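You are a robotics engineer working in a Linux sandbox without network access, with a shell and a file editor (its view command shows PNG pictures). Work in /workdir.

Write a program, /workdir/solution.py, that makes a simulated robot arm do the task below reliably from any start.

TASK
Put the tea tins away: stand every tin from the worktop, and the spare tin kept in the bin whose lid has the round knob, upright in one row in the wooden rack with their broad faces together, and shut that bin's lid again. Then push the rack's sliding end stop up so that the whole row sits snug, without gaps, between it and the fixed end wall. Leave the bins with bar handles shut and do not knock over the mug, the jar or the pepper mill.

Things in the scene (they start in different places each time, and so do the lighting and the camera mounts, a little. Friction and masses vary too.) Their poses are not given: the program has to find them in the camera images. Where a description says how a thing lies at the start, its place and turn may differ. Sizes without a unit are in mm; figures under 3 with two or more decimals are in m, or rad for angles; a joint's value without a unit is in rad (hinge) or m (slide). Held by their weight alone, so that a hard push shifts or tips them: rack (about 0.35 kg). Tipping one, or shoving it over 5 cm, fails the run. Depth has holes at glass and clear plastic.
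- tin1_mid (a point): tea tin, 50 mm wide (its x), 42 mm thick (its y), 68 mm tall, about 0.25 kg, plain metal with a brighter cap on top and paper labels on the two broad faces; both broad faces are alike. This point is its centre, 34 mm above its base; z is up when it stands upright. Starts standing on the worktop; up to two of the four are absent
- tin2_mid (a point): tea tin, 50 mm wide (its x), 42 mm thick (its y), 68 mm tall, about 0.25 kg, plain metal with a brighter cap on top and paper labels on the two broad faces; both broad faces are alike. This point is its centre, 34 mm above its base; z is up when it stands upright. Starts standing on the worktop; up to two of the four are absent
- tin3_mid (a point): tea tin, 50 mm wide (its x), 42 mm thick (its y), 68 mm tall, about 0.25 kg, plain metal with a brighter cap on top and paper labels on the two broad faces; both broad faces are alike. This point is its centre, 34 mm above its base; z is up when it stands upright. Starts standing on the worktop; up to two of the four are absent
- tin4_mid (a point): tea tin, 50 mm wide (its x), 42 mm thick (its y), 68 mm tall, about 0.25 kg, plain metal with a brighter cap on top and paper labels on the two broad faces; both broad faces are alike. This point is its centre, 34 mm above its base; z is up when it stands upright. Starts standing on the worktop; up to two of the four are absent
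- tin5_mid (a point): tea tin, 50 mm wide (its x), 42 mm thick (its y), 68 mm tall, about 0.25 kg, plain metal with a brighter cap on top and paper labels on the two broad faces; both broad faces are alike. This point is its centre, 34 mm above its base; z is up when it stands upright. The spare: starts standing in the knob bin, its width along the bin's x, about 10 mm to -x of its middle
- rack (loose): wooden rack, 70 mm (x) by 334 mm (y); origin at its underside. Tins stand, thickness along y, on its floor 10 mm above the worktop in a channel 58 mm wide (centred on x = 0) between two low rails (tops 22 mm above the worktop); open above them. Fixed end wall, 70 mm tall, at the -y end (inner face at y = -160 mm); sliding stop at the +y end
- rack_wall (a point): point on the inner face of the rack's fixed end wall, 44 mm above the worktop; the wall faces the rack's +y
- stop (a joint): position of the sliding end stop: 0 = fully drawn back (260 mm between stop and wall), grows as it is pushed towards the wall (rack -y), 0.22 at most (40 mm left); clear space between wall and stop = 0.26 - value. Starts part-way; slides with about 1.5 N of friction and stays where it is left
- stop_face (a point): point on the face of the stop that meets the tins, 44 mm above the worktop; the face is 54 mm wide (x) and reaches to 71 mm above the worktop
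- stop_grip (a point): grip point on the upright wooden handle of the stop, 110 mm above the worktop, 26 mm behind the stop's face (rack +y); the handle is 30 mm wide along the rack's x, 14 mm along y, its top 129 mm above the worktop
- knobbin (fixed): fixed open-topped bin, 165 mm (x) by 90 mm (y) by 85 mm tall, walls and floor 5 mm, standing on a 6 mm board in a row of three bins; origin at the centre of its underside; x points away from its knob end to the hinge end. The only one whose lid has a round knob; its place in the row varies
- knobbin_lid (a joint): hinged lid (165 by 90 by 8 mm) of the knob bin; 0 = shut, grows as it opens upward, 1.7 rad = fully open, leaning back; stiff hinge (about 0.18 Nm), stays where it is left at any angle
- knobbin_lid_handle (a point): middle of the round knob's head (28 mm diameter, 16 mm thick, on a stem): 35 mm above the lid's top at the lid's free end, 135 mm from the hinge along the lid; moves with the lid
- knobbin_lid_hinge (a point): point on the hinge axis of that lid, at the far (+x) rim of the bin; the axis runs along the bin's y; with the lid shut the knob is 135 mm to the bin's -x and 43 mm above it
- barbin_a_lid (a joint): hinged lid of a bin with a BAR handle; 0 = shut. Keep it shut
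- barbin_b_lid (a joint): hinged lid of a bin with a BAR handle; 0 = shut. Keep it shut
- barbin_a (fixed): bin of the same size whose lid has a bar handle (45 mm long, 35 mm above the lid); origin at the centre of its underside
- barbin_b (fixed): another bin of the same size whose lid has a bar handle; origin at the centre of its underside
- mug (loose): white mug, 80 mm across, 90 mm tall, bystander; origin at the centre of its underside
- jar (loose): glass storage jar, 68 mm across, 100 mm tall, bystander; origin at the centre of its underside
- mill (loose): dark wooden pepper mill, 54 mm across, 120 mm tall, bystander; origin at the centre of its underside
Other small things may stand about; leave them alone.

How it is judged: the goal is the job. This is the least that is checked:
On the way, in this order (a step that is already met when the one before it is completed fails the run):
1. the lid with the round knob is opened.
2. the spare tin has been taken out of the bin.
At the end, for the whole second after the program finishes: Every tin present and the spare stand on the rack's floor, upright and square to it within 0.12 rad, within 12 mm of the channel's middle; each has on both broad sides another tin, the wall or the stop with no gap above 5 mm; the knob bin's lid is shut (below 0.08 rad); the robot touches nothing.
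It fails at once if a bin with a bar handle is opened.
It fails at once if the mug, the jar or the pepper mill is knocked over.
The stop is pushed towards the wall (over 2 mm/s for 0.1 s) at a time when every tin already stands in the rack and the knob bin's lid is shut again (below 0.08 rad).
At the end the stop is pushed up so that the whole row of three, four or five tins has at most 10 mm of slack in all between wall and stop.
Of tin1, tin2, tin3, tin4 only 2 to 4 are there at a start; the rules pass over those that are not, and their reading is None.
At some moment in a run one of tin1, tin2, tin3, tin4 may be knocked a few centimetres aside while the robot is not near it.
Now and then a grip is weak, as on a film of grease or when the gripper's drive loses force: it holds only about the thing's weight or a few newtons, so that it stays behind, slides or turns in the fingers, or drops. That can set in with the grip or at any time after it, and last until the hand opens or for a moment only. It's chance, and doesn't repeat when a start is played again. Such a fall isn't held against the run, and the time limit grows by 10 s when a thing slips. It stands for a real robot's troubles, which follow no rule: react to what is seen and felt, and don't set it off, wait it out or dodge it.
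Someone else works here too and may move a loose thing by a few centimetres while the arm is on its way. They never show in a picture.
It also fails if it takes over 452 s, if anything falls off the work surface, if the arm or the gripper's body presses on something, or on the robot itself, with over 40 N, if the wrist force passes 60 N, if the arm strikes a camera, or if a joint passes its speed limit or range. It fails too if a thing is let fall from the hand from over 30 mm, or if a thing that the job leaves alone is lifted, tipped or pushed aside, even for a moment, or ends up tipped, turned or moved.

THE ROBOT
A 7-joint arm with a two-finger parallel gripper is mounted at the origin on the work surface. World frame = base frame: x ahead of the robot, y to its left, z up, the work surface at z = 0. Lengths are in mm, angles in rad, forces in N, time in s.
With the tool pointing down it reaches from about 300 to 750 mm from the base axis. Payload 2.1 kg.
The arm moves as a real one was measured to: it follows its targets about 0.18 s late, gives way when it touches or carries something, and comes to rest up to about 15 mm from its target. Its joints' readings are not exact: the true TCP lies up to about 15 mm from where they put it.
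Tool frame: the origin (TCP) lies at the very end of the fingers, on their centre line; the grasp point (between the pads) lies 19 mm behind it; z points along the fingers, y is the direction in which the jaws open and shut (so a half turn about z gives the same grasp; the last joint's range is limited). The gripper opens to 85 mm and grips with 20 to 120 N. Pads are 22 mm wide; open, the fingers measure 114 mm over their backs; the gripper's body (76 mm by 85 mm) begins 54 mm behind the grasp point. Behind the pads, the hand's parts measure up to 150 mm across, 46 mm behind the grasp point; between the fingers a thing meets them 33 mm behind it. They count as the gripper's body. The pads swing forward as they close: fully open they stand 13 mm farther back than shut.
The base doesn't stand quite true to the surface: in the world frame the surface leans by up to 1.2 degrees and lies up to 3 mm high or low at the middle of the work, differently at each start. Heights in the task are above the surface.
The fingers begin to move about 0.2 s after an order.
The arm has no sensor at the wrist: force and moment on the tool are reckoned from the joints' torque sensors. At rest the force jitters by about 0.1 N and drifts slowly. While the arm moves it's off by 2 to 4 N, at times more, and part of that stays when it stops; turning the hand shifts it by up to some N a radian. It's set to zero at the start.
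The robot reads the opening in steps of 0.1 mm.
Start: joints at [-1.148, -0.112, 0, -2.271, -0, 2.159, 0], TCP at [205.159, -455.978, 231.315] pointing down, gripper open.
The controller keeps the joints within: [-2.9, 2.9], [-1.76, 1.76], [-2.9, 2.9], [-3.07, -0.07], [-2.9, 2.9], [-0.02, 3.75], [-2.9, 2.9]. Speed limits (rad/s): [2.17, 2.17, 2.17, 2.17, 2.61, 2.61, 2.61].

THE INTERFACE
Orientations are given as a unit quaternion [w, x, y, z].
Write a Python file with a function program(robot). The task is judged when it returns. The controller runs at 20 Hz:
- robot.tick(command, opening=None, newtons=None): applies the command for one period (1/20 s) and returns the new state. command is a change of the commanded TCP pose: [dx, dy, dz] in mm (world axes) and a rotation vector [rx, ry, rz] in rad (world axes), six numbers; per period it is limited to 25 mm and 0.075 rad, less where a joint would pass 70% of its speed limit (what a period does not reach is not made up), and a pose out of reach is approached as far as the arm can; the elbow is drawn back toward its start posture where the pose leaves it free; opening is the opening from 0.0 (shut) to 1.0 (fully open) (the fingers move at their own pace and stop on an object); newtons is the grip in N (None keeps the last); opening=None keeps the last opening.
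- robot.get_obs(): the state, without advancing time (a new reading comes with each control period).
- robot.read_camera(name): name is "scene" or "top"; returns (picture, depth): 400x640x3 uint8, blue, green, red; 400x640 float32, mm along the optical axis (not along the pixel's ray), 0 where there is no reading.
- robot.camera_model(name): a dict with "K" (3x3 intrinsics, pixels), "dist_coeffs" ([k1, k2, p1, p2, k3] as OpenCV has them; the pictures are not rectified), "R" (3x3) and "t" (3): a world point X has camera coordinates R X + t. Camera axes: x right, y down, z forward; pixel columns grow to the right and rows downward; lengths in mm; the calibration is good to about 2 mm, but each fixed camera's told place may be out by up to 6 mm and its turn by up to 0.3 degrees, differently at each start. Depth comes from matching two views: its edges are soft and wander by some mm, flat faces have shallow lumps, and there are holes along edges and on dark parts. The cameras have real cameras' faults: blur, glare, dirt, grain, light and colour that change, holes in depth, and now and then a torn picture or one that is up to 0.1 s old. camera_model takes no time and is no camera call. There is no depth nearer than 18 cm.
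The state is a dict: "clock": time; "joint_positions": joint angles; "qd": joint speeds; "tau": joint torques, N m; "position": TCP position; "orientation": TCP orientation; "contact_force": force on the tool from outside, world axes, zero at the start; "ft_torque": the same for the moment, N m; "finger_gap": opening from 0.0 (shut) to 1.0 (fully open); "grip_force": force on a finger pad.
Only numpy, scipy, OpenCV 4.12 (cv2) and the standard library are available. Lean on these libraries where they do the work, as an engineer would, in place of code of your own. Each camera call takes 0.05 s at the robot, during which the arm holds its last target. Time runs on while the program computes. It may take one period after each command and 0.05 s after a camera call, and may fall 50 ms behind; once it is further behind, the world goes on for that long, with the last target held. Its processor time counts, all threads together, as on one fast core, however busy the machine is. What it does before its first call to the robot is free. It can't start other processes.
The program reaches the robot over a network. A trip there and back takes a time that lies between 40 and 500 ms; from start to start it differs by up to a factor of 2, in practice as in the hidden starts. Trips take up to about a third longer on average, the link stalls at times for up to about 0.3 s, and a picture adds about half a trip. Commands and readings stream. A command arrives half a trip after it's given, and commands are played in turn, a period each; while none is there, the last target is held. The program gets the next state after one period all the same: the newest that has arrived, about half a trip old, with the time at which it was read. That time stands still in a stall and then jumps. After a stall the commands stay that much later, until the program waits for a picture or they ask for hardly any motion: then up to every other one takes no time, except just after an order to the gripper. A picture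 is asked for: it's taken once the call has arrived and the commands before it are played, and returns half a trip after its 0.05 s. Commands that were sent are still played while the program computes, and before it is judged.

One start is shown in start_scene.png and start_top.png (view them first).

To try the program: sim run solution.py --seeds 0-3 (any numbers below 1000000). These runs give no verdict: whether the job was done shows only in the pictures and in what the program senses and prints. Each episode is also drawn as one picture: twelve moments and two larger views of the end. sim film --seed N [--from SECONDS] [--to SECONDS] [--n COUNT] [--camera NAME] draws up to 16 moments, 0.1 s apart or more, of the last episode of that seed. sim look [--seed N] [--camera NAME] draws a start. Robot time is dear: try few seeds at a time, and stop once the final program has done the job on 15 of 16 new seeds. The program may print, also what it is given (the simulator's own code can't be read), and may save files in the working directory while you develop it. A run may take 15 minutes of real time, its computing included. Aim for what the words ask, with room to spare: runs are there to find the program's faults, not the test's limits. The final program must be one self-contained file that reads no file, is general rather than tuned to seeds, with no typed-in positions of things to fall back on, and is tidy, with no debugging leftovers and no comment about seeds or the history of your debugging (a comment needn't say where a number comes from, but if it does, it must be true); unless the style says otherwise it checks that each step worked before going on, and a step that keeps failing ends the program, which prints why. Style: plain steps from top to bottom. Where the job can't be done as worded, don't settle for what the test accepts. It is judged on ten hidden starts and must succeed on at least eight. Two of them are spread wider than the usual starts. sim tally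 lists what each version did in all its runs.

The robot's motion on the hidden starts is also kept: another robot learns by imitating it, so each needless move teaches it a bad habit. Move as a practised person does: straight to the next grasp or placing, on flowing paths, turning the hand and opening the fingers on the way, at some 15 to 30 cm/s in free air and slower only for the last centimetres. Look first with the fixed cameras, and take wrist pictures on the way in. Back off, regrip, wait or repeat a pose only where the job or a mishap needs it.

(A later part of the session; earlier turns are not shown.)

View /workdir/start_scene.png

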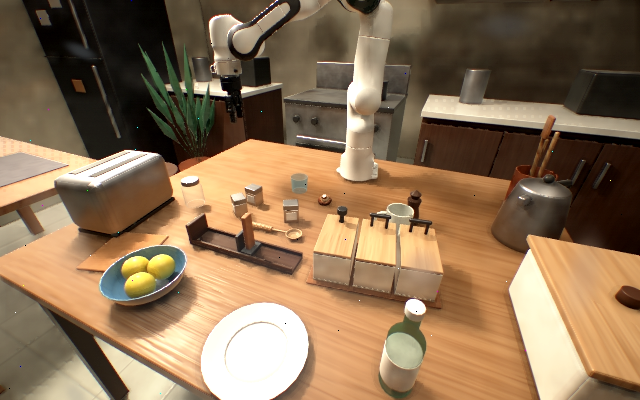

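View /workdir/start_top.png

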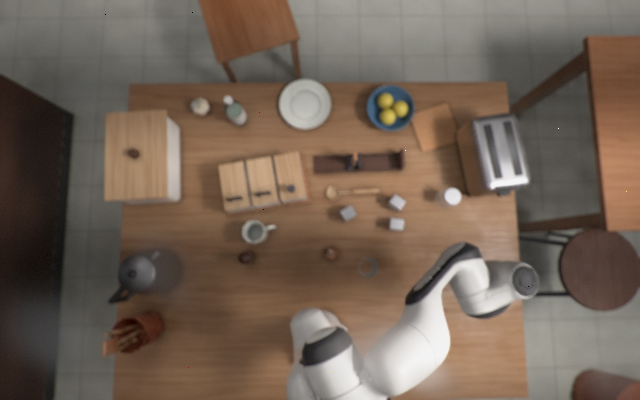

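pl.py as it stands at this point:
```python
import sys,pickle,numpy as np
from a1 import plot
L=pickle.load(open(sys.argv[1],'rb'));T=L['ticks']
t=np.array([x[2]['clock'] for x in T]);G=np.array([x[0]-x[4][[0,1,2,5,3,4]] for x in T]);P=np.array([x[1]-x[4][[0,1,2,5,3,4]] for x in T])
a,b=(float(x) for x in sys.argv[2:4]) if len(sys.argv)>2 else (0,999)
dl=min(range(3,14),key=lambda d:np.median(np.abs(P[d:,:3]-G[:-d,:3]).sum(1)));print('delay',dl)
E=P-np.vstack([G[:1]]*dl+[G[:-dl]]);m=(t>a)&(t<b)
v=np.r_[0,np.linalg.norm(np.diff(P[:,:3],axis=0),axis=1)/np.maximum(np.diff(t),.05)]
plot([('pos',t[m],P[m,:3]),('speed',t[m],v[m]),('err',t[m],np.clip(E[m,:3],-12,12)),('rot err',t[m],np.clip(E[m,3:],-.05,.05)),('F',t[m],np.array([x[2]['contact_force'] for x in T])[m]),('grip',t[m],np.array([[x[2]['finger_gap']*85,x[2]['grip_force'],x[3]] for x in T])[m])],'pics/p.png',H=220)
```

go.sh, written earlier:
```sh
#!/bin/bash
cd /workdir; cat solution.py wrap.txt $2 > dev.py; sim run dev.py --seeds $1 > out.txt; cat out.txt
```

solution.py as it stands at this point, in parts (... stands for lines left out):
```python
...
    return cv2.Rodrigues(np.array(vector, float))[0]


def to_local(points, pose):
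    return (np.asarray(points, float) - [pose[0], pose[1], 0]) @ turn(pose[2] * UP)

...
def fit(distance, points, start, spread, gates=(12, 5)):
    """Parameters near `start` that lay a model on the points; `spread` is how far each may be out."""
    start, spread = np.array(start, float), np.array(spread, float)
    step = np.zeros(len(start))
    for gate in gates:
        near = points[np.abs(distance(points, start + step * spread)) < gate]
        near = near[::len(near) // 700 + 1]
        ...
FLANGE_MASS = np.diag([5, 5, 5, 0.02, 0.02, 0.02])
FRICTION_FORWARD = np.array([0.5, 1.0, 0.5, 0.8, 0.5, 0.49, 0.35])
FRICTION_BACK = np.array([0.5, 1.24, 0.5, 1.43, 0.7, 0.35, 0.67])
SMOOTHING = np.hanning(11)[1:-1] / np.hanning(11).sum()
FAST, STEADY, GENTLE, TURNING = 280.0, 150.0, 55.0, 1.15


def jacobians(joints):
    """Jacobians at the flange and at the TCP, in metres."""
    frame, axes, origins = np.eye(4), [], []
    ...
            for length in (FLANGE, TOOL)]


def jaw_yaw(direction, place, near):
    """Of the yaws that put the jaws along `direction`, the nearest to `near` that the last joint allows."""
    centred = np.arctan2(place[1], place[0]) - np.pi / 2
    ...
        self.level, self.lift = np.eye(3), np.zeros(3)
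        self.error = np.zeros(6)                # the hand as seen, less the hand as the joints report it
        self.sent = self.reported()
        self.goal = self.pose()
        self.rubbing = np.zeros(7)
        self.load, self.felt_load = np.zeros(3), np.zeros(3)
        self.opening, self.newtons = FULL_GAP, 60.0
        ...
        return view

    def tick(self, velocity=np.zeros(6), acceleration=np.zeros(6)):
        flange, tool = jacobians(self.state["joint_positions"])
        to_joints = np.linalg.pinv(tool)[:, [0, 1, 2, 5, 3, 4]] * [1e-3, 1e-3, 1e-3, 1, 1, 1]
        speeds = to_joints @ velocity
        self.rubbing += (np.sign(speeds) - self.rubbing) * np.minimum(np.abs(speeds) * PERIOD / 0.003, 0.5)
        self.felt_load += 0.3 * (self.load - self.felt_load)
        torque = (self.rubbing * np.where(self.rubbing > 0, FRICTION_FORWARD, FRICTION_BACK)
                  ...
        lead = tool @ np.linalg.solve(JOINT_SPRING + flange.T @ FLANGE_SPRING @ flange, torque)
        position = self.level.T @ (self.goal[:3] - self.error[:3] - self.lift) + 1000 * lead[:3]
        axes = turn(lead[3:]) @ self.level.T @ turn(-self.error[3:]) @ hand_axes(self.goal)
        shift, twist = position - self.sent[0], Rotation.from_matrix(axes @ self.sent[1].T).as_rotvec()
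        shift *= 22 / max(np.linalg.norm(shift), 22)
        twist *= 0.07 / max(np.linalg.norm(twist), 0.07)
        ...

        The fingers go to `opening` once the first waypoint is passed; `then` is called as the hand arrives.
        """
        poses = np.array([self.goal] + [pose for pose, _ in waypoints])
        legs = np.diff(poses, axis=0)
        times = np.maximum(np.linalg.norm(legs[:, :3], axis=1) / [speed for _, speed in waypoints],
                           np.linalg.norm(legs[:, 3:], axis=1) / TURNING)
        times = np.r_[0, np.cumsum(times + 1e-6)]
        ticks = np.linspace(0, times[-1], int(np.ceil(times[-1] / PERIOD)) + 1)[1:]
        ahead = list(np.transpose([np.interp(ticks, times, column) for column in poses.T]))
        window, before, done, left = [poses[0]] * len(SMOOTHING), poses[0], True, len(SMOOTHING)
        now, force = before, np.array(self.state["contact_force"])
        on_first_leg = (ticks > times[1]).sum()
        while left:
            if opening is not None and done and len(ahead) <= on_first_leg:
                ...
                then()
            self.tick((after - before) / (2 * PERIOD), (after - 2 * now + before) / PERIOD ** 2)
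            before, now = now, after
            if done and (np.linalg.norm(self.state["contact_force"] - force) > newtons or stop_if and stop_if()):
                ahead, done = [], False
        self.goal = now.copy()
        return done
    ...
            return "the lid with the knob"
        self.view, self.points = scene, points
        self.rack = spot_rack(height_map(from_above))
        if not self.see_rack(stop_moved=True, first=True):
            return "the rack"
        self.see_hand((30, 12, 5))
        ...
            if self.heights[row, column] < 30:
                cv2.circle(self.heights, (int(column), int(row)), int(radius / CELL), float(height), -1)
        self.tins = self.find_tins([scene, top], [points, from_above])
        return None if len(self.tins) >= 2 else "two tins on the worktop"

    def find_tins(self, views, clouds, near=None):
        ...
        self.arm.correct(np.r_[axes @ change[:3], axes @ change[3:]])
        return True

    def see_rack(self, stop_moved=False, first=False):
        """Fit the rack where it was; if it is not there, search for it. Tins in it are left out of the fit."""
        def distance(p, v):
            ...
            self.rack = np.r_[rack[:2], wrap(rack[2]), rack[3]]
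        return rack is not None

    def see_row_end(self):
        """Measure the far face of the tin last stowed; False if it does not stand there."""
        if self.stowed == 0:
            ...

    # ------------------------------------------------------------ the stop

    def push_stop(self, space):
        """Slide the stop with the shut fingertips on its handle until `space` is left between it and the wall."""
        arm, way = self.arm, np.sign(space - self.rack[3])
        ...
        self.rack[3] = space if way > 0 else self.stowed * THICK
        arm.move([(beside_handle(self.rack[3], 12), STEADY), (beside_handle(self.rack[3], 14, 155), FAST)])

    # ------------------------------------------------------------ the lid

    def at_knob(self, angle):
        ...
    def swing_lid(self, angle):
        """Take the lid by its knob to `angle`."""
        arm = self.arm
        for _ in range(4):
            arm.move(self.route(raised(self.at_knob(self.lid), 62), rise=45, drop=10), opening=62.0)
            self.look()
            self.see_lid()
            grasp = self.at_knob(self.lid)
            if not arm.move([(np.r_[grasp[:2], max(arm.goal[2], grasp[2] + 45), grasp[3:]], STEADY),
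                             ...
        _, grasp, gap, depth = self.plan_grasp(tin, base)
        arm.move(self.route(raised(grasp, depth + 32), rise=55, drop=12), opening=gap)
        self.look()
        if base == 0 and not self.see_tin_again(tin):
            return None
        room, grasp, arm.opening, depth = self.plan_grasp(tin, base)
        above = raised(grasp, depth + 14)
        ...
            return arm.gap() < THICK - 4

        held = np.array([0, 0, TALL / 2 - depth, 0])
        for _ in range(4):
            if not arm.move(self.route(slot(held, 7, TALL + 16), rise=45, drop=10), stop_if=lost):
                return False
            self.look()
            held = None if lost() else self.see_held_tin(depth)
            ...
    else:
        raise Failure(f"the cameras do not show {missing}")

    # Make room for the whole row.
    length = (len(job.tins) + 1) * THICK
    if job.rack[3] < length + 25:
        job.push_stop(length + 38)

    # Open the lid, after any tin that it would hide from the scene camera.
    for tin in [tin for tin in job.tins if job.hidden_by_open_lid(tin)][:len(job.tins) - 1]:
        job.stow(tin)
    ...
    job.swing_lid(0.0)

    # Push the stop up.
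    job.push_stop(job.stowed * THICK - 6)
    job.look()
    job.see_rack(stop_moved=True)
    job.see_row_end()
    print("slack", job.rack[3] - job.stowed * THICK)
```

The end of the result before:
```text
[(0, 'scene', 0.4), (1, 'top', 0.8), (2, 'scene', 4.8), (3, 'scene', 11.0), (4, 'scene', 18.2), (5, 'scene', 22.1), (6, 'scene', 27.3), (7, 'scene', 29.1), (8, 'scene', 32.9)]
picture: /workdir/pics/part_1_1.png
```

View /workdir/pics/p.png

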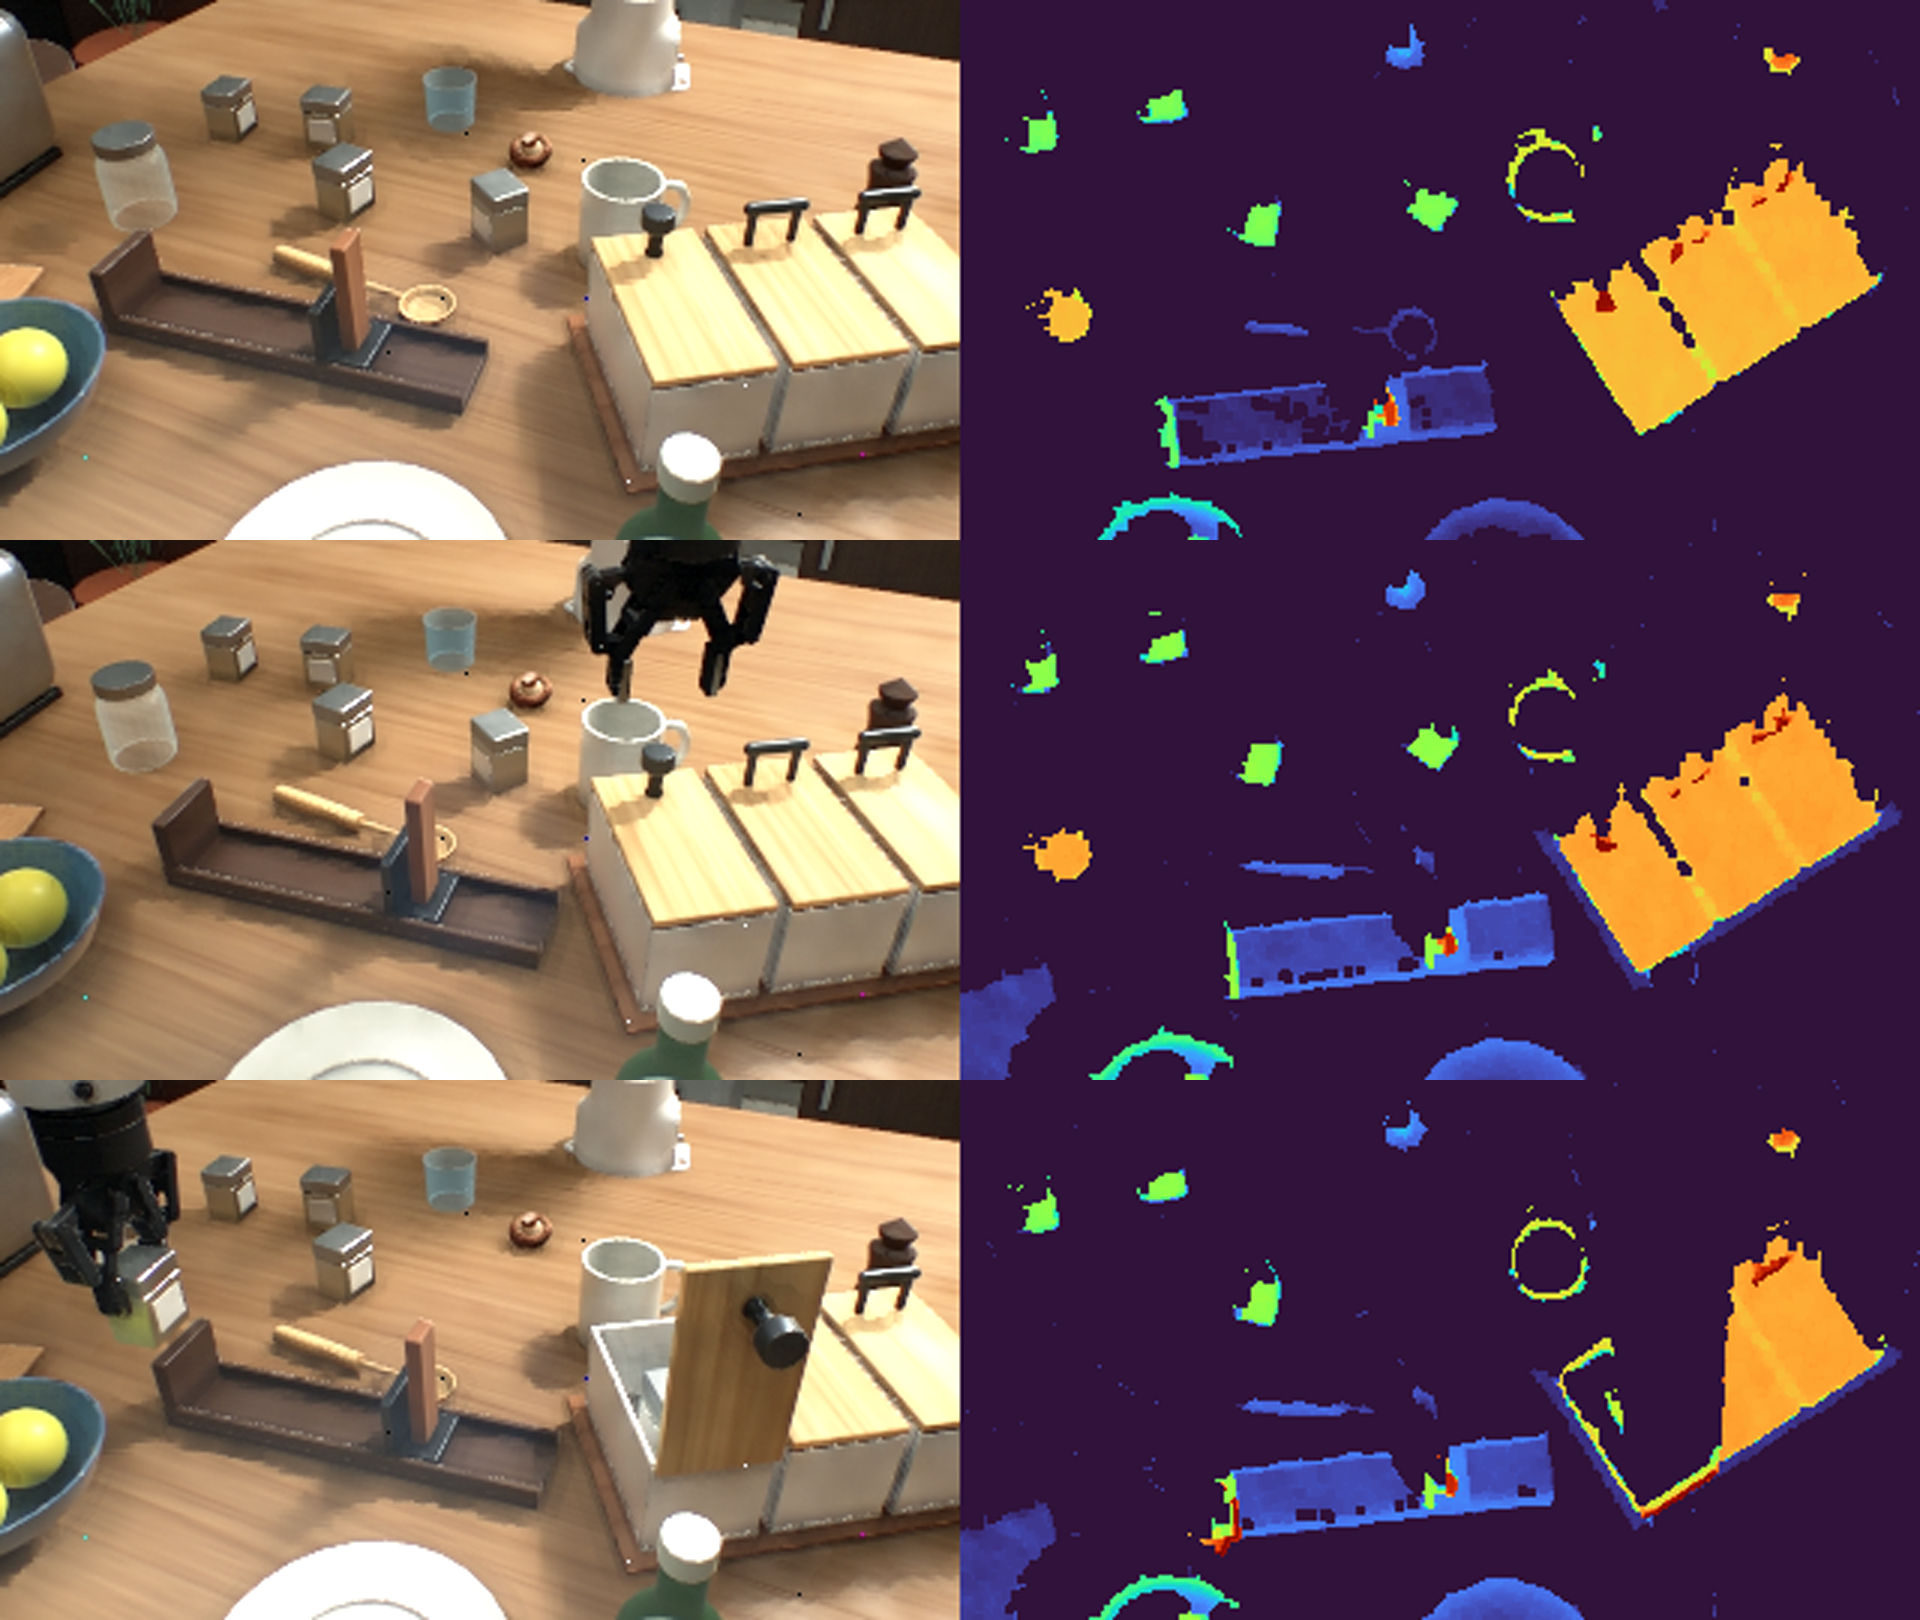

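```bash
cd /workdir; cat > ed.py <<'E'
class Ed:
    def __init__(s,fn='solution.py'): s.fn=fn; s.s=open(fn).read()
    def R(s,a,b):
        assert s.s.count(a)==1,(a,s.s.count(a)); s.s=s.s.replace(a,b)
    def B(s,a,b,new):
        assert s.s.count(a)==1,(a,s.s.count(a)); i=s.s.index(a); j=s.s.index(b,i+1); s.s=s.s[:i]+new+s.s[j:]
    def save(s): open(s.fn,'w').write(s.s)
E
python3 - <<'E'
from ed import Ed
e=Ed()
e.B("    step = np.zeros(len(start))\n    for gate","\n\n# ------",'''
    def misfit(v, near, soft):
        off = distance(near, start + (v - 1) * spread)
        return np.r_[np.sign(off) * soft * np.sqrt(np.log1p((off / soft) ** 2)), 2 * (v - 1)]

    v = np.ones(len(start))
    for gate in gates:
        near = points[np.abs(distance(points, start + (v - 1) * spread)) < gate]
        if len(near) < 15:
            break
        v = least_squares(misfit, v, args=(near[::len(near) // 700 + 1], gate / 2.5), max_nfev=8, xtol=5e-3, ftol=2e-3).x
    return start + (v - 1) * spread
''')
e.B("def jacobians(joints):","def jaw_yaw",'''def kinematics(joints):
    """The TCP's position and axes, and the Jacobians (in metres) at the flange and at the TCP."""
    frame, axes, origins = np.eye(4), [], []
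    for (a, d, twist), angle in zip(LINKS, joints):
        c, s, flat = np.cos(angle), np.sin(angle), 1 - abs(twist)
        frame = frame @ np.array([[c, -s, 0, a], [s * flat, c * flat, -twist, -d * twist],
                                  [s * twist, c * twist, flat, d * flat], [0, 0, 0, 1]])
        axes.append(frame[:3, 2])
        origins.append(frame[:3, 3])
    axes, origins = np.array(axes), np.array(origins)
    flange, tcp = (origins[-1] + length * axes[-1] for length in (FLANGE, TOOL))
    return tcp, frame[:3, :3], *(np.vstack([np.cross(axes, p - origins).T / 1000, axes.T]) for p in (flange, tcp))


def elbow_bend(pose):
    """Roughly how far the elbow is from straight, for a hand pose; 0 is out of reach."""
    wrist = pose[:3] - TOOL * hand_axes(pose)[:, 2]
    return 2 * np.arccos(min(np.hypot(np.hypot(*wrist[:2]) - 88, wrist[2] - 333) / 719, 1))


''')
e.R("""        self.goal = self.pose()
""","""        self.joints = np.array(self.state["joint_positions"], float)
        self.goal = self.pose()
""")
e.R("""        flange, tool = jacobians(self.state["joint_positions"])
        to_joints = np.linalg.pinv(tool)[:, [0, 1, 2, 5, 3, 4]] * [1e-3, 1e-3, 1e-3, 1, 1, 1]
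        speeds = to_joints @ velocity
""","""        \"\"\"One period towards `goal`, which moves with this velocity and acceleration.\"\"\"
        self.joints[2] *= 0.97                  # the controller draws the elbow back
        position, axes, flange, tool = kinematics(self.joints)
        inverse = np.linalg.pinv(tool) * [1e-3, 1e-3, 1e-3, 1, 1, 1]
        self.joints += inverse @ np.r_[self.sent[0] - position, turn_between(axes, self.sent[1])]
        to_joints = inverse[:, [0, 1, 2, 5, 3, 4]]
        speeds = to_joints @ velocity
""")
e.B("        shift, twist = position - self.sent[0]","\n    def move",'''        step = np.r_[position - self.sent[0], turn_between(self.sent[1], axes)]
        step /= max(1, np.linalg.norm(step[:3]) / 22, np.linalg.norm(step[3:]) / 0.07, *np.abs(inverse @ step) / JOINT_STEP)
        self.sent = self.sent[0] + step[:3], turn(step[3:]) @ self.sent[1]
        self.state = self.robot.tick(step, self.opening / FULL_GAP, self.newtons)
''')
e.R("def to_local(","""def turn_between(before, after):
    return Rotation.from_matrix(after @ before.T).as_rotvec()


def to_local(""")
e.R("SMOOTHING =","JOINT_STEP = 0.6 * PERIOD * np.array([2.17, 2.17, 2.17, 2.17, 2.61, 2.61, 2.61])\nSMOOTHING =")
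e.B("        poses = np.array([self.goal] + [pose","        ticks = np",'''        poses, times, ends = [self.goal], [0.0], []
        for end, speed in waypoints:
            for pose in np.linspace(poses[-1], end, int(np.linalg.norm((end - poses[-1])[:3]) / 30) + 2)[1:]:
                leg = pose - poses[-1]
                times.append(times[-1] + max(np.linalg.norm(leg[:3]) / speed, np.linalg.norm(leg[3:]) / TURNING,
                                             abs(elbow_bend(pose) - elbow_bend(poses[-1])) / TURNING, 1e-6))
                poses.append(pose)
            ends.append(times[-1])
''')
e.R("for column in poses.T]","for column in np.transpose(poses)]")
e.R("ticks > times[1]","ticks > ends[0]")
e.R("""            if done and (np.linalg.norm(self.state["contact_force"] - force) > newtons or stop_if and stop_if()):
""","""            felt = np.array(self.state["contact_force"])
            pushed = np.linalg.norm(felt - force) > newtons and np.linalg.norm(felt) > np.linalg.norm(force)
            if done and (pushed or stop_if and stop_if()):
""")
e.B("    def see_rack(","    def see_row_end",'''    def see_rack(self, roughly_known=False):
        """Fit the rack where it was; if it is not there, search for it. Tins in it are left out of the fit."""
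        def distance(p, v):
            return rack_distance(p, v, self.scene.eye)

        def refit(start, loosely):
            points = around(self.points, start, 210)
            x, y, z = to_local(points, start).T
            row = (np.abs(x) < 29) & (y > WALL_Y - 3) & (y < self.row_end + 4) & (self.stowed > 0)
            points = points[(z < 135) & ~row]
            rack = fit(distance, points, start, (5, 5, 0.03, 10 if loosely else 0.3), (20, 8, 4) if loosely else (8, 4))
            x, y, z = to_local(points[np.abs(distance(points, rack)) < 3], rack).T
            handle, wall, rail = (z > 80).sum(), ((y < WALL_Y + 3) & (z > 28)).sum(), ((x > 30) & (z < 20)).sum()
            self.counts = handle, wall, rail
            return rack if handle > 15 and wall > 15 and rail > 150 else None

        rack = None if self.rack is None else refit(self.rack, roughly_known)
        if rack is None:
            rough = spot_rack(height_map(self.points[self.points[:, 2] < 135]))
            rack = None if rough is None else refit(rough, True)
        if rack is not None:
            self.rack = np.r_[rack[:2], wrap(rack[2]), rack[3]]
        return rack is not None

''')
e.R("self.see_rack(stop_moved=True, first=True)","self.see_rack(roughly_known=True)")
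e.B("    def push_stop(","    # ------------------------------------------------------------ the lid",'''    def slide_stop(self, space, force):
        """Slide the stop by its handle to leave `space`, pressing down so that the light rack stays put."""
        arm = self.arm

        def at_handle(at, z=94.0):
            point = to_world([0, WALL_Y + at + (HANDLE_FRONT + HANDLE_BACK) / 2, z], self.rack)
            return pose_at(point, jaw_yaw(self.rack[2], self.rack, arm.goal[3]))

        arm.move(self.route(at_handle(self.rack[3], 152), rise=45, drop=6), opening=58.0)
        self.look()
        if not self.see_rack(roughly_known=True):
            raise Failure("the rack is not to be seen")
        self.see_lid()
        self.see_row_end()
        start, way = self.rack[3], np.sign(space - self.rack[3])
        if arm.move([(at_handle(start, 145), STEADY), (at_handle(start, 104), STEADY), (at_handle(start), GENTLE)],
                    then=lambda: arm.shut(50), newtons=12) and abs(arm.wait_for_grip() - 30) < 4:
            arm.load = turn(self.rack[2] * UP) @ [0, 1.5 * way, -8]
            arm.move([(at_handle(space - 8 * way), 110.0), (at_handle(space), 40.0)], stop_if=lambda: arm.gap() < 22,
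                     then=lambda: setattr(arm, "load", turn(self.rack[2] * UP) @ [0, force * way, -8]), newtons=25)
            arm.settle()
            self.rack[3] = to_local(arm.pose()[:3], self.rack)[1] - WALL_Y - (HANDLE_FRONT + HANDLE_BACK) / 2
        arm.release(58.0)
        self.mark(self.rack, (-30, 30, self.row_end + 3, 160), 23)
        self.mark(self.rack, (-16, 16, WALL_Y + self.rack[3], WALL_Y + self.rack[3] + HANDLE_BACK), 129)

    def has_room(self):
        return WALL_Y + self.rack[3] - self.row_end > THICK + 18

''')
e.R("""        if base == 0 and not self.see_tin_again(tin):
""","""        self.see_rack(roughly_known=True)
        self.see_row_end()
        if not self.has_room() or base == 0 and not self.see_tin_again(tin):
""")
e.R("""        for _ in range(4):
            depth = self.pick""","""        for _ in range(4):
            if not self.has_room():
                self.slide_stop(self.total * THICK + 36, 1.5)
            depth = self.pick""")
e.B("    # Make room for the whole row.","    # Open the lid","")
e.R("        return None if len(self.tins)","        self.total = len(self.tins) + 1\n        return None if len(self.tins)")
e.R("""    job.push_stop(job.stowed * THICK - 6)
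    job.look()
    job.see_rack(stop_moved=True)""","""    job.slide_stop(job.stowed * THICK - 1, 5.0)
    job.arm.move([(raised(job.arm.goal, 70), STEADY)])
    job.look()
    job.see_rack(roughly_known=True)""")
e.save()
e=Ed('wrap.txt');e.R("'push_stop'","'slide_stop'");e.R("(s.rack * [1, 1, 100, 1],)","(s.rack * [1, 1, 100, 1], np.array(getattr(s, 'counts', 0)))");e.save()
E
cat > show.sh <<'E'
for f in $(grep -o '/workdir/d/r_[0-9]*' /workdir/out.txt); do echo "== $f"; cat $f.txt; done
E
./go.sh 1-2; sh show.sh; python3 pl.py $(grep -o '/workdir/d/r_[0-9]*' out.txt|head -1).pkl 10 50
```

View /workdir/pics/p.png

```text
seed 1: ran (79.62 s, 1.79 s of it while the program computed)
  peaks (forces smoothed over 0.04 s; joint_speed as a share of its limit): {'wrist_N': 9.93, 'joint_speed': 0.6}; upsets: ['tin3 knocked at 41.4 s']
  printed:
    /workdir/d/r_24493530.pkl
    Stopped: a tin could not be brought to the rack
seed 2: ran (56.19 s, 1.05 s of it while the program computed)
  peaks (forces smoothed over 0.04 s; joint_speed as a share of its limit): {'wrist_N': 10.26, 'joint_speed': 0.58}; upsets: ['tin1 was moved 19 mm at 12.3 s']
  printed:
    /workdir/d/r_24495183.pkl
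    slack -0.173974663867142
seed 1 drawn, picture: /workdir/pics/film_26_1.png
seed 2 drawn, picture: /workdir/pics/film_26_2.png
2 run
== /workdir/d/r_24493530
  0.8 see_rack True [ 652.6  -107.5    10.84  188.46] [151 287 581] cpu 0.02
  0.8 see_hand True [ 9.32  7.41 -7.95  1.31 -1.33 -0.05] track [ 0.    0.    0.   -0.01 -0.   -0.  ] cpu 0.02
  0.8 survey None [ 652.6  -107.5     0.11  188.46] [578.16 193.1    0.57] [array([ 336.39, -282.81,    1.74]), array([ 362.68, -408.76,    0.2 ]), array([437.63, -11.93,   0.87]), array([ 454.37, -184.97,   -0.15])] 
  0.8 >> swing_lid 1.6
  5.2 see_hand True [-7.66  3.1  -9.49  1.17  3.29 -0.75] track [ 1.1   2.69 -3.46  0.36  0.31  0.37] cpu 0.03
  5.2 see_lid None -0.0 cpu 0.01
  6.8 wait_for_grip 26.86 25.79 track [ 1.65  0.5  -1.95  0.07 -0.14 -0.05] 
  9.2 settle None track [-1.33 -2.77  0.95  0.24 -0.95  0.31] F [-0.61  7.68  2.47] 26.86 
  9.5 swing_lid None 1.58 
  9.5 >> pick [437.63 -11.93   0.87] 0.0
 12.4 see_hand True [-5.95  7.17 -8.43  2.05  2.94 -0.76] track [ 0.39 -1.   -1.42 -0.11 -0.05  0.01] cpu 0.02
 12.4 see_rack True [ 652.58 -107.49   10.97  188.53] [138 294 559] cpu 0.02
 12.4 see_row_end True 0.0 0 cpu 0.00
 12.4 see_tin_again True [437.73 -11.98   0.88] cpu 0.02
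 14.0 wait_for_grip 49.11 61.62 track [ 1.52 -0.52 -1.81  0.37 -0.62 -0.2 ] 
 14.0 pick 34 1.58 
 14.0 >> place 34
 16.4 see_hand True [ -2.59   8.93 -13.22   1.85   1.94  -1.06] track [-0.53 -1.44 -3.    0.16 -0.87  0.81] cpu 0.03
 16.4 see_held_tin [-3.6   0.07 -1.49 -0.02] cpu 0.01
 16.4 see_rack True [ 652.5  -107.18   10.84  188.47] [143 207 567] cpu 0.02
 16.4 see_row_end True 0.0 0 cpu 0.00
 18.1 settle None track [ 0.49  5.66  2.72 -0.42  1.5  -0.61] F [-2.88  1.79  2.85] 49.11 
 18.4 place True 1.58 
 18.4 >> pick [ 454.37 -184.97   -0.15] 0.0
 20.6 see_hand True [-2.07  6.86 -8.58  0.91  2.09 -1.27] track [-1.5   3.15  1.46  0.    0.39 -0.29] cpu 0.02
 20.6 see_rack True [ 652.8  -107.86   11.18  189.1 ] [143  61 575] cpu 0.02
 20.6 see_row_end True 51.52 42 cpu 0.01
 20.6 see_tin_again True [ 454.55 -185.01   -0.17] cpu 0.02
 22.1 wait_for_grip 48.9 62.15 track [ 0.59 -0.02 -1.3   0.54 -0.66  0.14] 
 22.1 pick 34 1.58 
 22.1 >> place 34
 24.2 see_hand True [ -1.74   9.07 -12.82   1.79   1.23  -1.6 ] track [ 0.11  1.22 -3.15 -0.05  0.4   0.44] cpu 0.02
 24.2 see_held_tin [-1.22  1.51 -0.81 -0.01] cpu 0.01
 24.2 see_rack True [ 652.68 -108.11   11.03  189.01] [136  66 572] cpu 0.02
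 24.2 see_row_end True 51.6 42 cpu 0.01
 25.9 settle None track [-0.07  3.14  3.33 -0.3   0.15 -0.13] F [-1.3   1.28  1.5 ] 48.8 
 26.2 place True 1.58 
 26.2 >> pick [ 336.39 -282.81    1.74] 0.0
 28.9 see_hand True [-0.86 11.44 -9.32  3.16  1.91 -1.65] track [-1.75  1.54 -0.73  0.03  0.3  -0.2 ] cpu 0.02
 28.9 see_rack True [ 652.49 -107.26   11.    188.04] [130  61 574] cpu 0.02
 28.9 see_row_end True 95.26 84 cpu 0.00
 28.9 see_tin_again True [ 336.17 -282.62    1.75] cpu 0.01
 30.4 wait_for_grip 49.0 61.89 track [ 0.04  1.07 -1.88  0.5  -0.35  0.3 ] 
 30.4 pick 34 1.58 
 30.4 >> place 34
 33.2 see_hand True [ -3.44   9.95 -11.76   2.6    1.63  -1.84] track [ 0.14  2.55 -2.74  0.19  0.36  0.28] cpu 0.03
 33.2 see_held_tin [-0.82  1.27 -2.12  0.01] cpu 0.01
 33.2 see_rack True [ 652.79 -107.21   11.01  188.13] [136  61 575] cpu 0.01
 33.2 see_row_end True 95.57 84 cpu 0.01
 34.9 settle None track [-1.04 -1.16  3.42  0.28 -1.79  0.37] F [-1.71  1.1   1.9 ] 49.0 
 35.2 place True 1.58 
 35.2 >> slide_stop 246.0 1.5
 36.9 see_hand True [ -3.51   8.21 -10.13   1.85   1.99  -1.93] track [-1.96  1.7   0.9   0.42 -0.16  0.13] cpu 0.02
 36.9 see_rack True [ 652.61 -107.94   11.06  189.04] [137  53 567] cpu 0.02
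 36.9 see_lid None 1.58 cpu 0.00
 36.9 see_row_end True 137.22 126 cpu 0.00
 38.4 wait_for_grip 29.22 50.56 track [ 0.66 -0.95 -1.17  0.43 -0.93 -0.09] 
 39.8 settle None track [ 1.01 -0.58 -1.68  0.53 -1.13 -0.21] F [ 0.12 -1.54  7.16] 29.22 
 40.1 slide_stop None 1.58 
 40.1 >> pick [ 362.68 -408.76    0.2 ] 0.0
 43.1 see_hand True [ 2.62 11.17 -9.46  2.85  1.06 -1.92] track [-1.77 -0.27 -1.48  0.17 -0.48  0.67] cpu 0.02
 43.1 see_rack True [ 651.71 -107.31   11.39  245.09] [123  57 577] cpu 0.02
 43.1 see_row_end True 145.21 126 cpu 0.01
 43.1 see_tin_again True [ 362.68 -408.33    0.22] cpu 0.02
 44.7 wait_for_grip 49.41 60.96 track [ 1.37  0.75 -0.77  0.07 -0.15 -0.07] 
 44.7 pick 34 1.58 
 44.7 >> place 34
 47.5 see_hand True [ -4.44   8.8  -10.61   2.11   2.11  -1.99] track [-0.25  2.99 -2.23  0.29  0.58  0.24] cpu 0.03
 47.5 see_held_tin [ 1.04  0.7  -1.49  0.01] cpu 0.01
 47.5 see_rack True [ 651.78 -107.48   11.39  245.22] [131  63 560] cpu 0.01
 47.5 see_row_end True 144.51 126 cpu 0.01
 49.2 settle None track [-0.6   0.39  3.13  0.38 -0.94  0.15] F [-1.7   0.57  3.21] 49.41 
 49.5 place True 1.58 
 49.9 find_spare [567.3  193.03   0.6 ] 
 49.9 >> slide_stop 246.0 1.5
 51.7 see_hand True [ -4.35   7.04 -10.55   1.51   2.1   -2.23] track [-2.26  1.04  0.94  0.24  0.03  0.19] cpu 0.02
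 51.7 see_rack True [ 651.82 -107.76   11.22  245.83] [130  61 555] cpu 0.02
 51.7 see_lid None 1.58 cpu 0.00
 51.7 see_row_end True 187.51 168 cpu 0.01
 53.2 wait_for_grip 29.22 50.72 track [ 0.56  0.11 -1.25  0.47 -0.34 -0.09] 
 54.2 settle None track [ 0.44 -0.07 -1.48  0.54 -0.62 -0.04] F [-2.95 -0.72  8.48] 29.22 
 54.5 slide_stop None 1.58 
 54.5 >> pick [567.3  193.03   0.6 ] 11.0
 56.5 see_hand True [-7.09  5.16 -9.34  2.12  2.79 -2.12] track [-0.98  1.73 -1.18 -0.03  0.22  0.17] cpu 0.02
 56.5 see_rack True [ 651.55 -107.02   11.49  245.18] [134  58 525] cpu 0.02
 56.5 see_row_end True 187.01 168 cpu 0.01
 56.5 pick None 1.58 
 56.8 >> slide_stop 246.0 1.5
 58.8 see_hand True [ -4.54   7.17 -11.76   1.32   1.94  -2.32] track [-1.09 -0.7  -1.74  0.38 -0.73  0.46] cpu 0.02
 58.8 see_rack True [ 651.6  -107.8    11.39  245.65] [130  61 569] cpu 0.02
 58.8 see_lid None 1.58 cpu 0.00
 58.8 see_row_end True 188.04 168 cpu 0.01
 60.2 wait_for_grip 29.22 50.74 track [ 0.59 -1.19 -1.36  0.32 -0.95 -0.05] 
 61.2 settle None track [ 0.44 -1.36 -1.63  0.26 -0.52 -0.01] F [-2.75 -1.7   7.22] 29.22 
 61.5 slide_stop None 1.58 
 61.5 >> pick [567.3  193.03   0.6 ] 11.0
 63.6 see_hand True [-7.15  4.79 -8.93  1.87  2.79 -2.27] track [-0.93  1.58 -1.19 -0.01  0.24  0.18] cpu 0.02
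 63.6 see_rack True [ 651.35 -107.08   11.6   244.98] [127  60 547] cpu 0.02
 63.6 see_row_end True 186.26 168 cpu 0.00
 63.6 pick None 1.58 
 63.9 >> slide_stop 246.0 1.5
 65.8 see_hand True [ -5.05   7.18 -12.05   1.35   2.2   -2.4 ] track [-1.06 -0.94 -1.7   0.37 -0.77  0.45] cpu 0.02
 65.8 see_rack True [ 651.53 -107.69   11.65  245.96] [120  63 572] cpu 0.02
 65.8 see_lid None 1.58 cpu 0.00
 65.8 see_row_end True 187.72 168 cpu 0.00
 67.3 wait_for_grip 29.11 50.74 track [ 0.32 -0.81 -1.44  0.25 -0.76  0.03] 
 68.3 settle None track [ 0.17 -0.7  -1.7   0.21 -0.3   0.07] F [-2.56 -2.2   8.53] 29.11 
 68.6 slide_stop None 1.58 
 68.6 >> pick [567.3  193.03   0.6 ] 11.0
 70.6 see_hand True [-7.13  4.77 -8.93  1.95  2.89 -2.42] track [-0.91  1.44 -1.14 -0.01  0.23  0.18] cpu 0.02
 70.6 see_rack True [ 651.41 -107.81   11.76  246.06] [119  63 518] cpu 0.02
 70.6 see_row_end True 187.78 168 cpu 0.01
 70.6 pick None 1.58 
 71.0 >> slide_stop 246.0 1.5
 72.9 see_hand True [ -4.66   7.02 -11.79   1.25   1.99  -2.51] track [-1.08 -0.97 -1.73  0.37 -0.79  0.46] cpu 0.02
 72.9 see_rack True [ 651.37 -107.44   11.75  245.29] [125  58 562] cpu 0.02
 72.9 see_lid None 1.58 cpu 0.01
 72.9 see_row_end True 187.44 168 cpu 0.00
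 74.4 wait_for_grip 29.22 50.75 track [ 0.59 -0.95 -1.39  0.33 -0.89 -0.05] 
 75.4 settle None track [ 0.5  -1.5  -1.67  0.24 -0.43 -0.01] F [-1.88 -1.13  8.76] 29.22 
 75.7 slide_stop None 1.58 
 75.7 >> pick [567.3  193.03   0.6 ] 11.0
 77.7 see_hand True [-6.8   5.09 -9.04  2.15  2.64 -2.42] track [-0.92  1.51 -1.21 -0.01  0.23  0.18] cpu 0.02
 77.7 see_rack True [ 651.12 -107.43   11.82  245.89] [118  56 541] cpu 0.02
 77.7 see_row_end True 187.79 168 cpu 0.01
 77.7 pick None 1.58 
== /workdir/d/r_24495183
  1.0 see_rack True [ 601.27 -226.71  -10.06  159.31] [106 198 288] cpu 0.02
  1.0 see_hand True [  3.01   7.45 -11.76   1.25  -1.38  -0.15] track [ 0.    0.    0.   -0.01 -0.    0.  ] cpu 0.02
  1.0 survey None [ 601.27 -226.71   -0.1   159.31] [554.85 245.1    0.3 ] [array([414.01, -75.13,  -0.06]), array([ 442.77, -263.98,    0.3 ])] 
  1.0 >> swing_lid 1.6
  5.4 see_hand True [-12.16   4.58  -9.76   1.39   2.82  -0.76] track [ 0.88  2.97 -3.84  0.3   0.42  0.51] cpu 0.02
  5.4 see_lid None 0.0 cpu 0.01
  7.1 wait_for_grip 26.96 25.3 track [ 1.56 -0.22 -2.05  0.13 -0.2  -0.02] 
  9.6 settle None track [-1.46 -3.35  1.43 -0.2  -0.65  0.52] F [-3.47  0.27  3.05] 26.96 
  9.9 swing_lid None 1.58 
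  9.9 >> pick [414.01 -75.13  -0.06] 0.0
 13.2 see_hand True [-9.13  5.9  -8.64 -0.08  2.07 -1.07] track [-1.12 -2.02 -2.23  0.23 -0.51  0.3 ] cpu 0.02
 13.2 see_rack True [ 601.26 -227.75   -9.96  160.3 ] [104 204 278] cpu 0.02
 13.2 see_row_end True 0.0 0 cpu 0.00
 13.2 see_tin_again True [431.19 -84.76   3.09] cpu 0.11
 14.9 wait_for_grip 49.0 62.02 track [ 1.04 -0.09 -2.22  0.43 -0.48 -0.01] 
 14.9 pick 34 1.58 
 14.9 >> place 34
 17.5 see_hand True [ -7.57  10.2  -15.46   2.04   2.19  -1.37] track [-0.51 -0.56 -3.12  0.23 -0.55  0.91] cpu 0.02
 17.5 see_held_tin [-0.43  0.4  -2.87 -0.01] cpu 0.01
 17.5 see_rack True [ 601.34 -227.26   -9.82  160.2 ] [101 145 303] cpu 0.01
 17.5 see_row_end True 0.0 0 cpu 0.00
 19.2 settle None track [ 1.29  5.29  2.47 -0.08  1.23 -0.92] F [-2.54  0.79  1.52] 49.0 
 19.5 place True 1.58 
 19.5 >> pick [ 442.77 -263.98    0.3 ] 0.0
 21.6 see_hand True [ -5.86   9.36 -11.     2.03   1.62  -1.4 ] track [-0.95  3.79  2.47 -0.17  0.24 -0.39] cpu 0.02
 21.6 see_rack True [ 601.3  -228.39   -9.58  161.1 ] [110  25 289] cpu 0.02
 21.6 see_row_end True 50.13 42 cpu 0.01
 21.6 see_tin_again True [ 443.04 -264.09    0.3 ] cpu 0.01
 23.3 wait_for_grip 48.9 62.09 track [ 0.42  1.59 -0.75 -0.04  0.45 -0.47] 
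 23.3 pick 34 1.58 
 23.3 >> place 34
 25.3 see_hand True [ -7.36  12.87 -15.12   3.15   1.87  -1.56] track [ 0.56  1.71 -3.22  0.05  0.64  0.23] cpu 0.02
 25.3 see_held_tin [ 3.98 -0.4  -2.02 -0.01] cpu 0.00
 25.3 see_rack True [ 601.38 -228.42   -9.62  161.1 ] [121  16 281] cpu 0.01
 25.3 see_row_end True 50.33 42 cpu 0.00
 27.1 settle None track [ 0.04  3.88  3.04 -0.28  0.32 -0.22] F [-1.24 -1.4   0.86] 48.9 
 27.4 place True 1.58 
 27.9 find_spare [549.64 248.33   0.43] 
 27.9 >> pick [549.64 248.33   0.43] 11.0
 31.5 see_hand True [-12.56   6.82 -10.3    1.33   2.9   -1.51] track [-0.85  0.93 -3.6   0.28  0.15  0.27] cpu 0.02
 31.5 see_rack True [ 601.37 -228.08   -9.76  160.97] [110  27 298] cpu 0.02
 31.5 see_row_end True 95.02 84 cpu 0.00
 33.1 wait_for_grip 48.39 61.99 track [ 2.53 -1.35 -0.81  0.6  -0.89 -0.57] 
 33.1 pick 21 1.58 
 33.1 >> place 21
 36.9 see_hand True [ -6.34  11.01 -13.64   2.53   1.75  -1.7 ] track [ 1.05 -0.24 -1.07  0.45 -0.52  0.18] cpu 0.02
 36.9 see_held_tin [-3.58 -0.16 11.99 -0.02] cpu 0.01
 36.9 see_rack True [ 601.67 -228.61   -9.58  160.98] [115  19 315] cpu 0.01
 36.9 see_row_end True 95.15 84 cpu 0.00
 38.6 settle None track [ 1.07  4.22  4.04 -0.41  0.95 -0.74] F [-2.44 -0.84  3.67] 48.39 
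 38.9 place True 1.58 
 38.9 >> swing_lid 0.0
 42.5 see_hand True [-13.4    9.54 -10.24   2.94   4.36  -1.92] track [-0.22 -0.24 -4.26  0.3  -0.8   0.18] cpu 0.03
 42.5 see_lid None 1.58 cpu 0.00
 44.2 wait_for_grip 26.86 25.66 track [ 1.66  2.47  0.09 -0.2  -1.06 -1.26] 
 46.7 settle None track [ 2.74  5.31  4.13 -0.04  0.43 -1.05] F [-4.1   3.66  5.31] 26.86 
 47.0 swing_lid None 0.0 
 47.0 >> slide_stop 125.0 5.0
 50.0 see_hand True [ -8.61   9.63 -13.98   2.08   2.73  -2.14] track [-0.48  0.74 -2.21  0.05 -0.55  0.53] cpu 0.02
 50.0 see_rack True [ 601.37 -228.68   -9.94  161.56] [119  24 282] cpu 0.01
 50.0 see_lid None 0.0 cpu 0.00
 50.0 see_row_end True 144.11 126 cpu 0.01
 51.5 wait_for_grip 29.22 49.91 track [ 0.17  1.59 -1.37  0.15 -0.24  0.05] 
 52.7 settle None track [-0.16  6.23 -1.33 -0.06  0.44  0.08] F [-1.7   6.45  6.94] 29.22 
 53.0 slide_stop None 0.0 
 54.6 see_hand True [ -7.16  10.68 -13.92   2.22   2.76  -2.35] track [-1.77  3.08  1.02  0.25 -0.01 -0.04] cpu 0.02
 54.6 see_rack True [ 601.94 -230.53  -10.9   125.83] [100  21 310] cpu 0.02
 54.6 see_row_end True 131.14 126 cpu 0.01
delay 6
```

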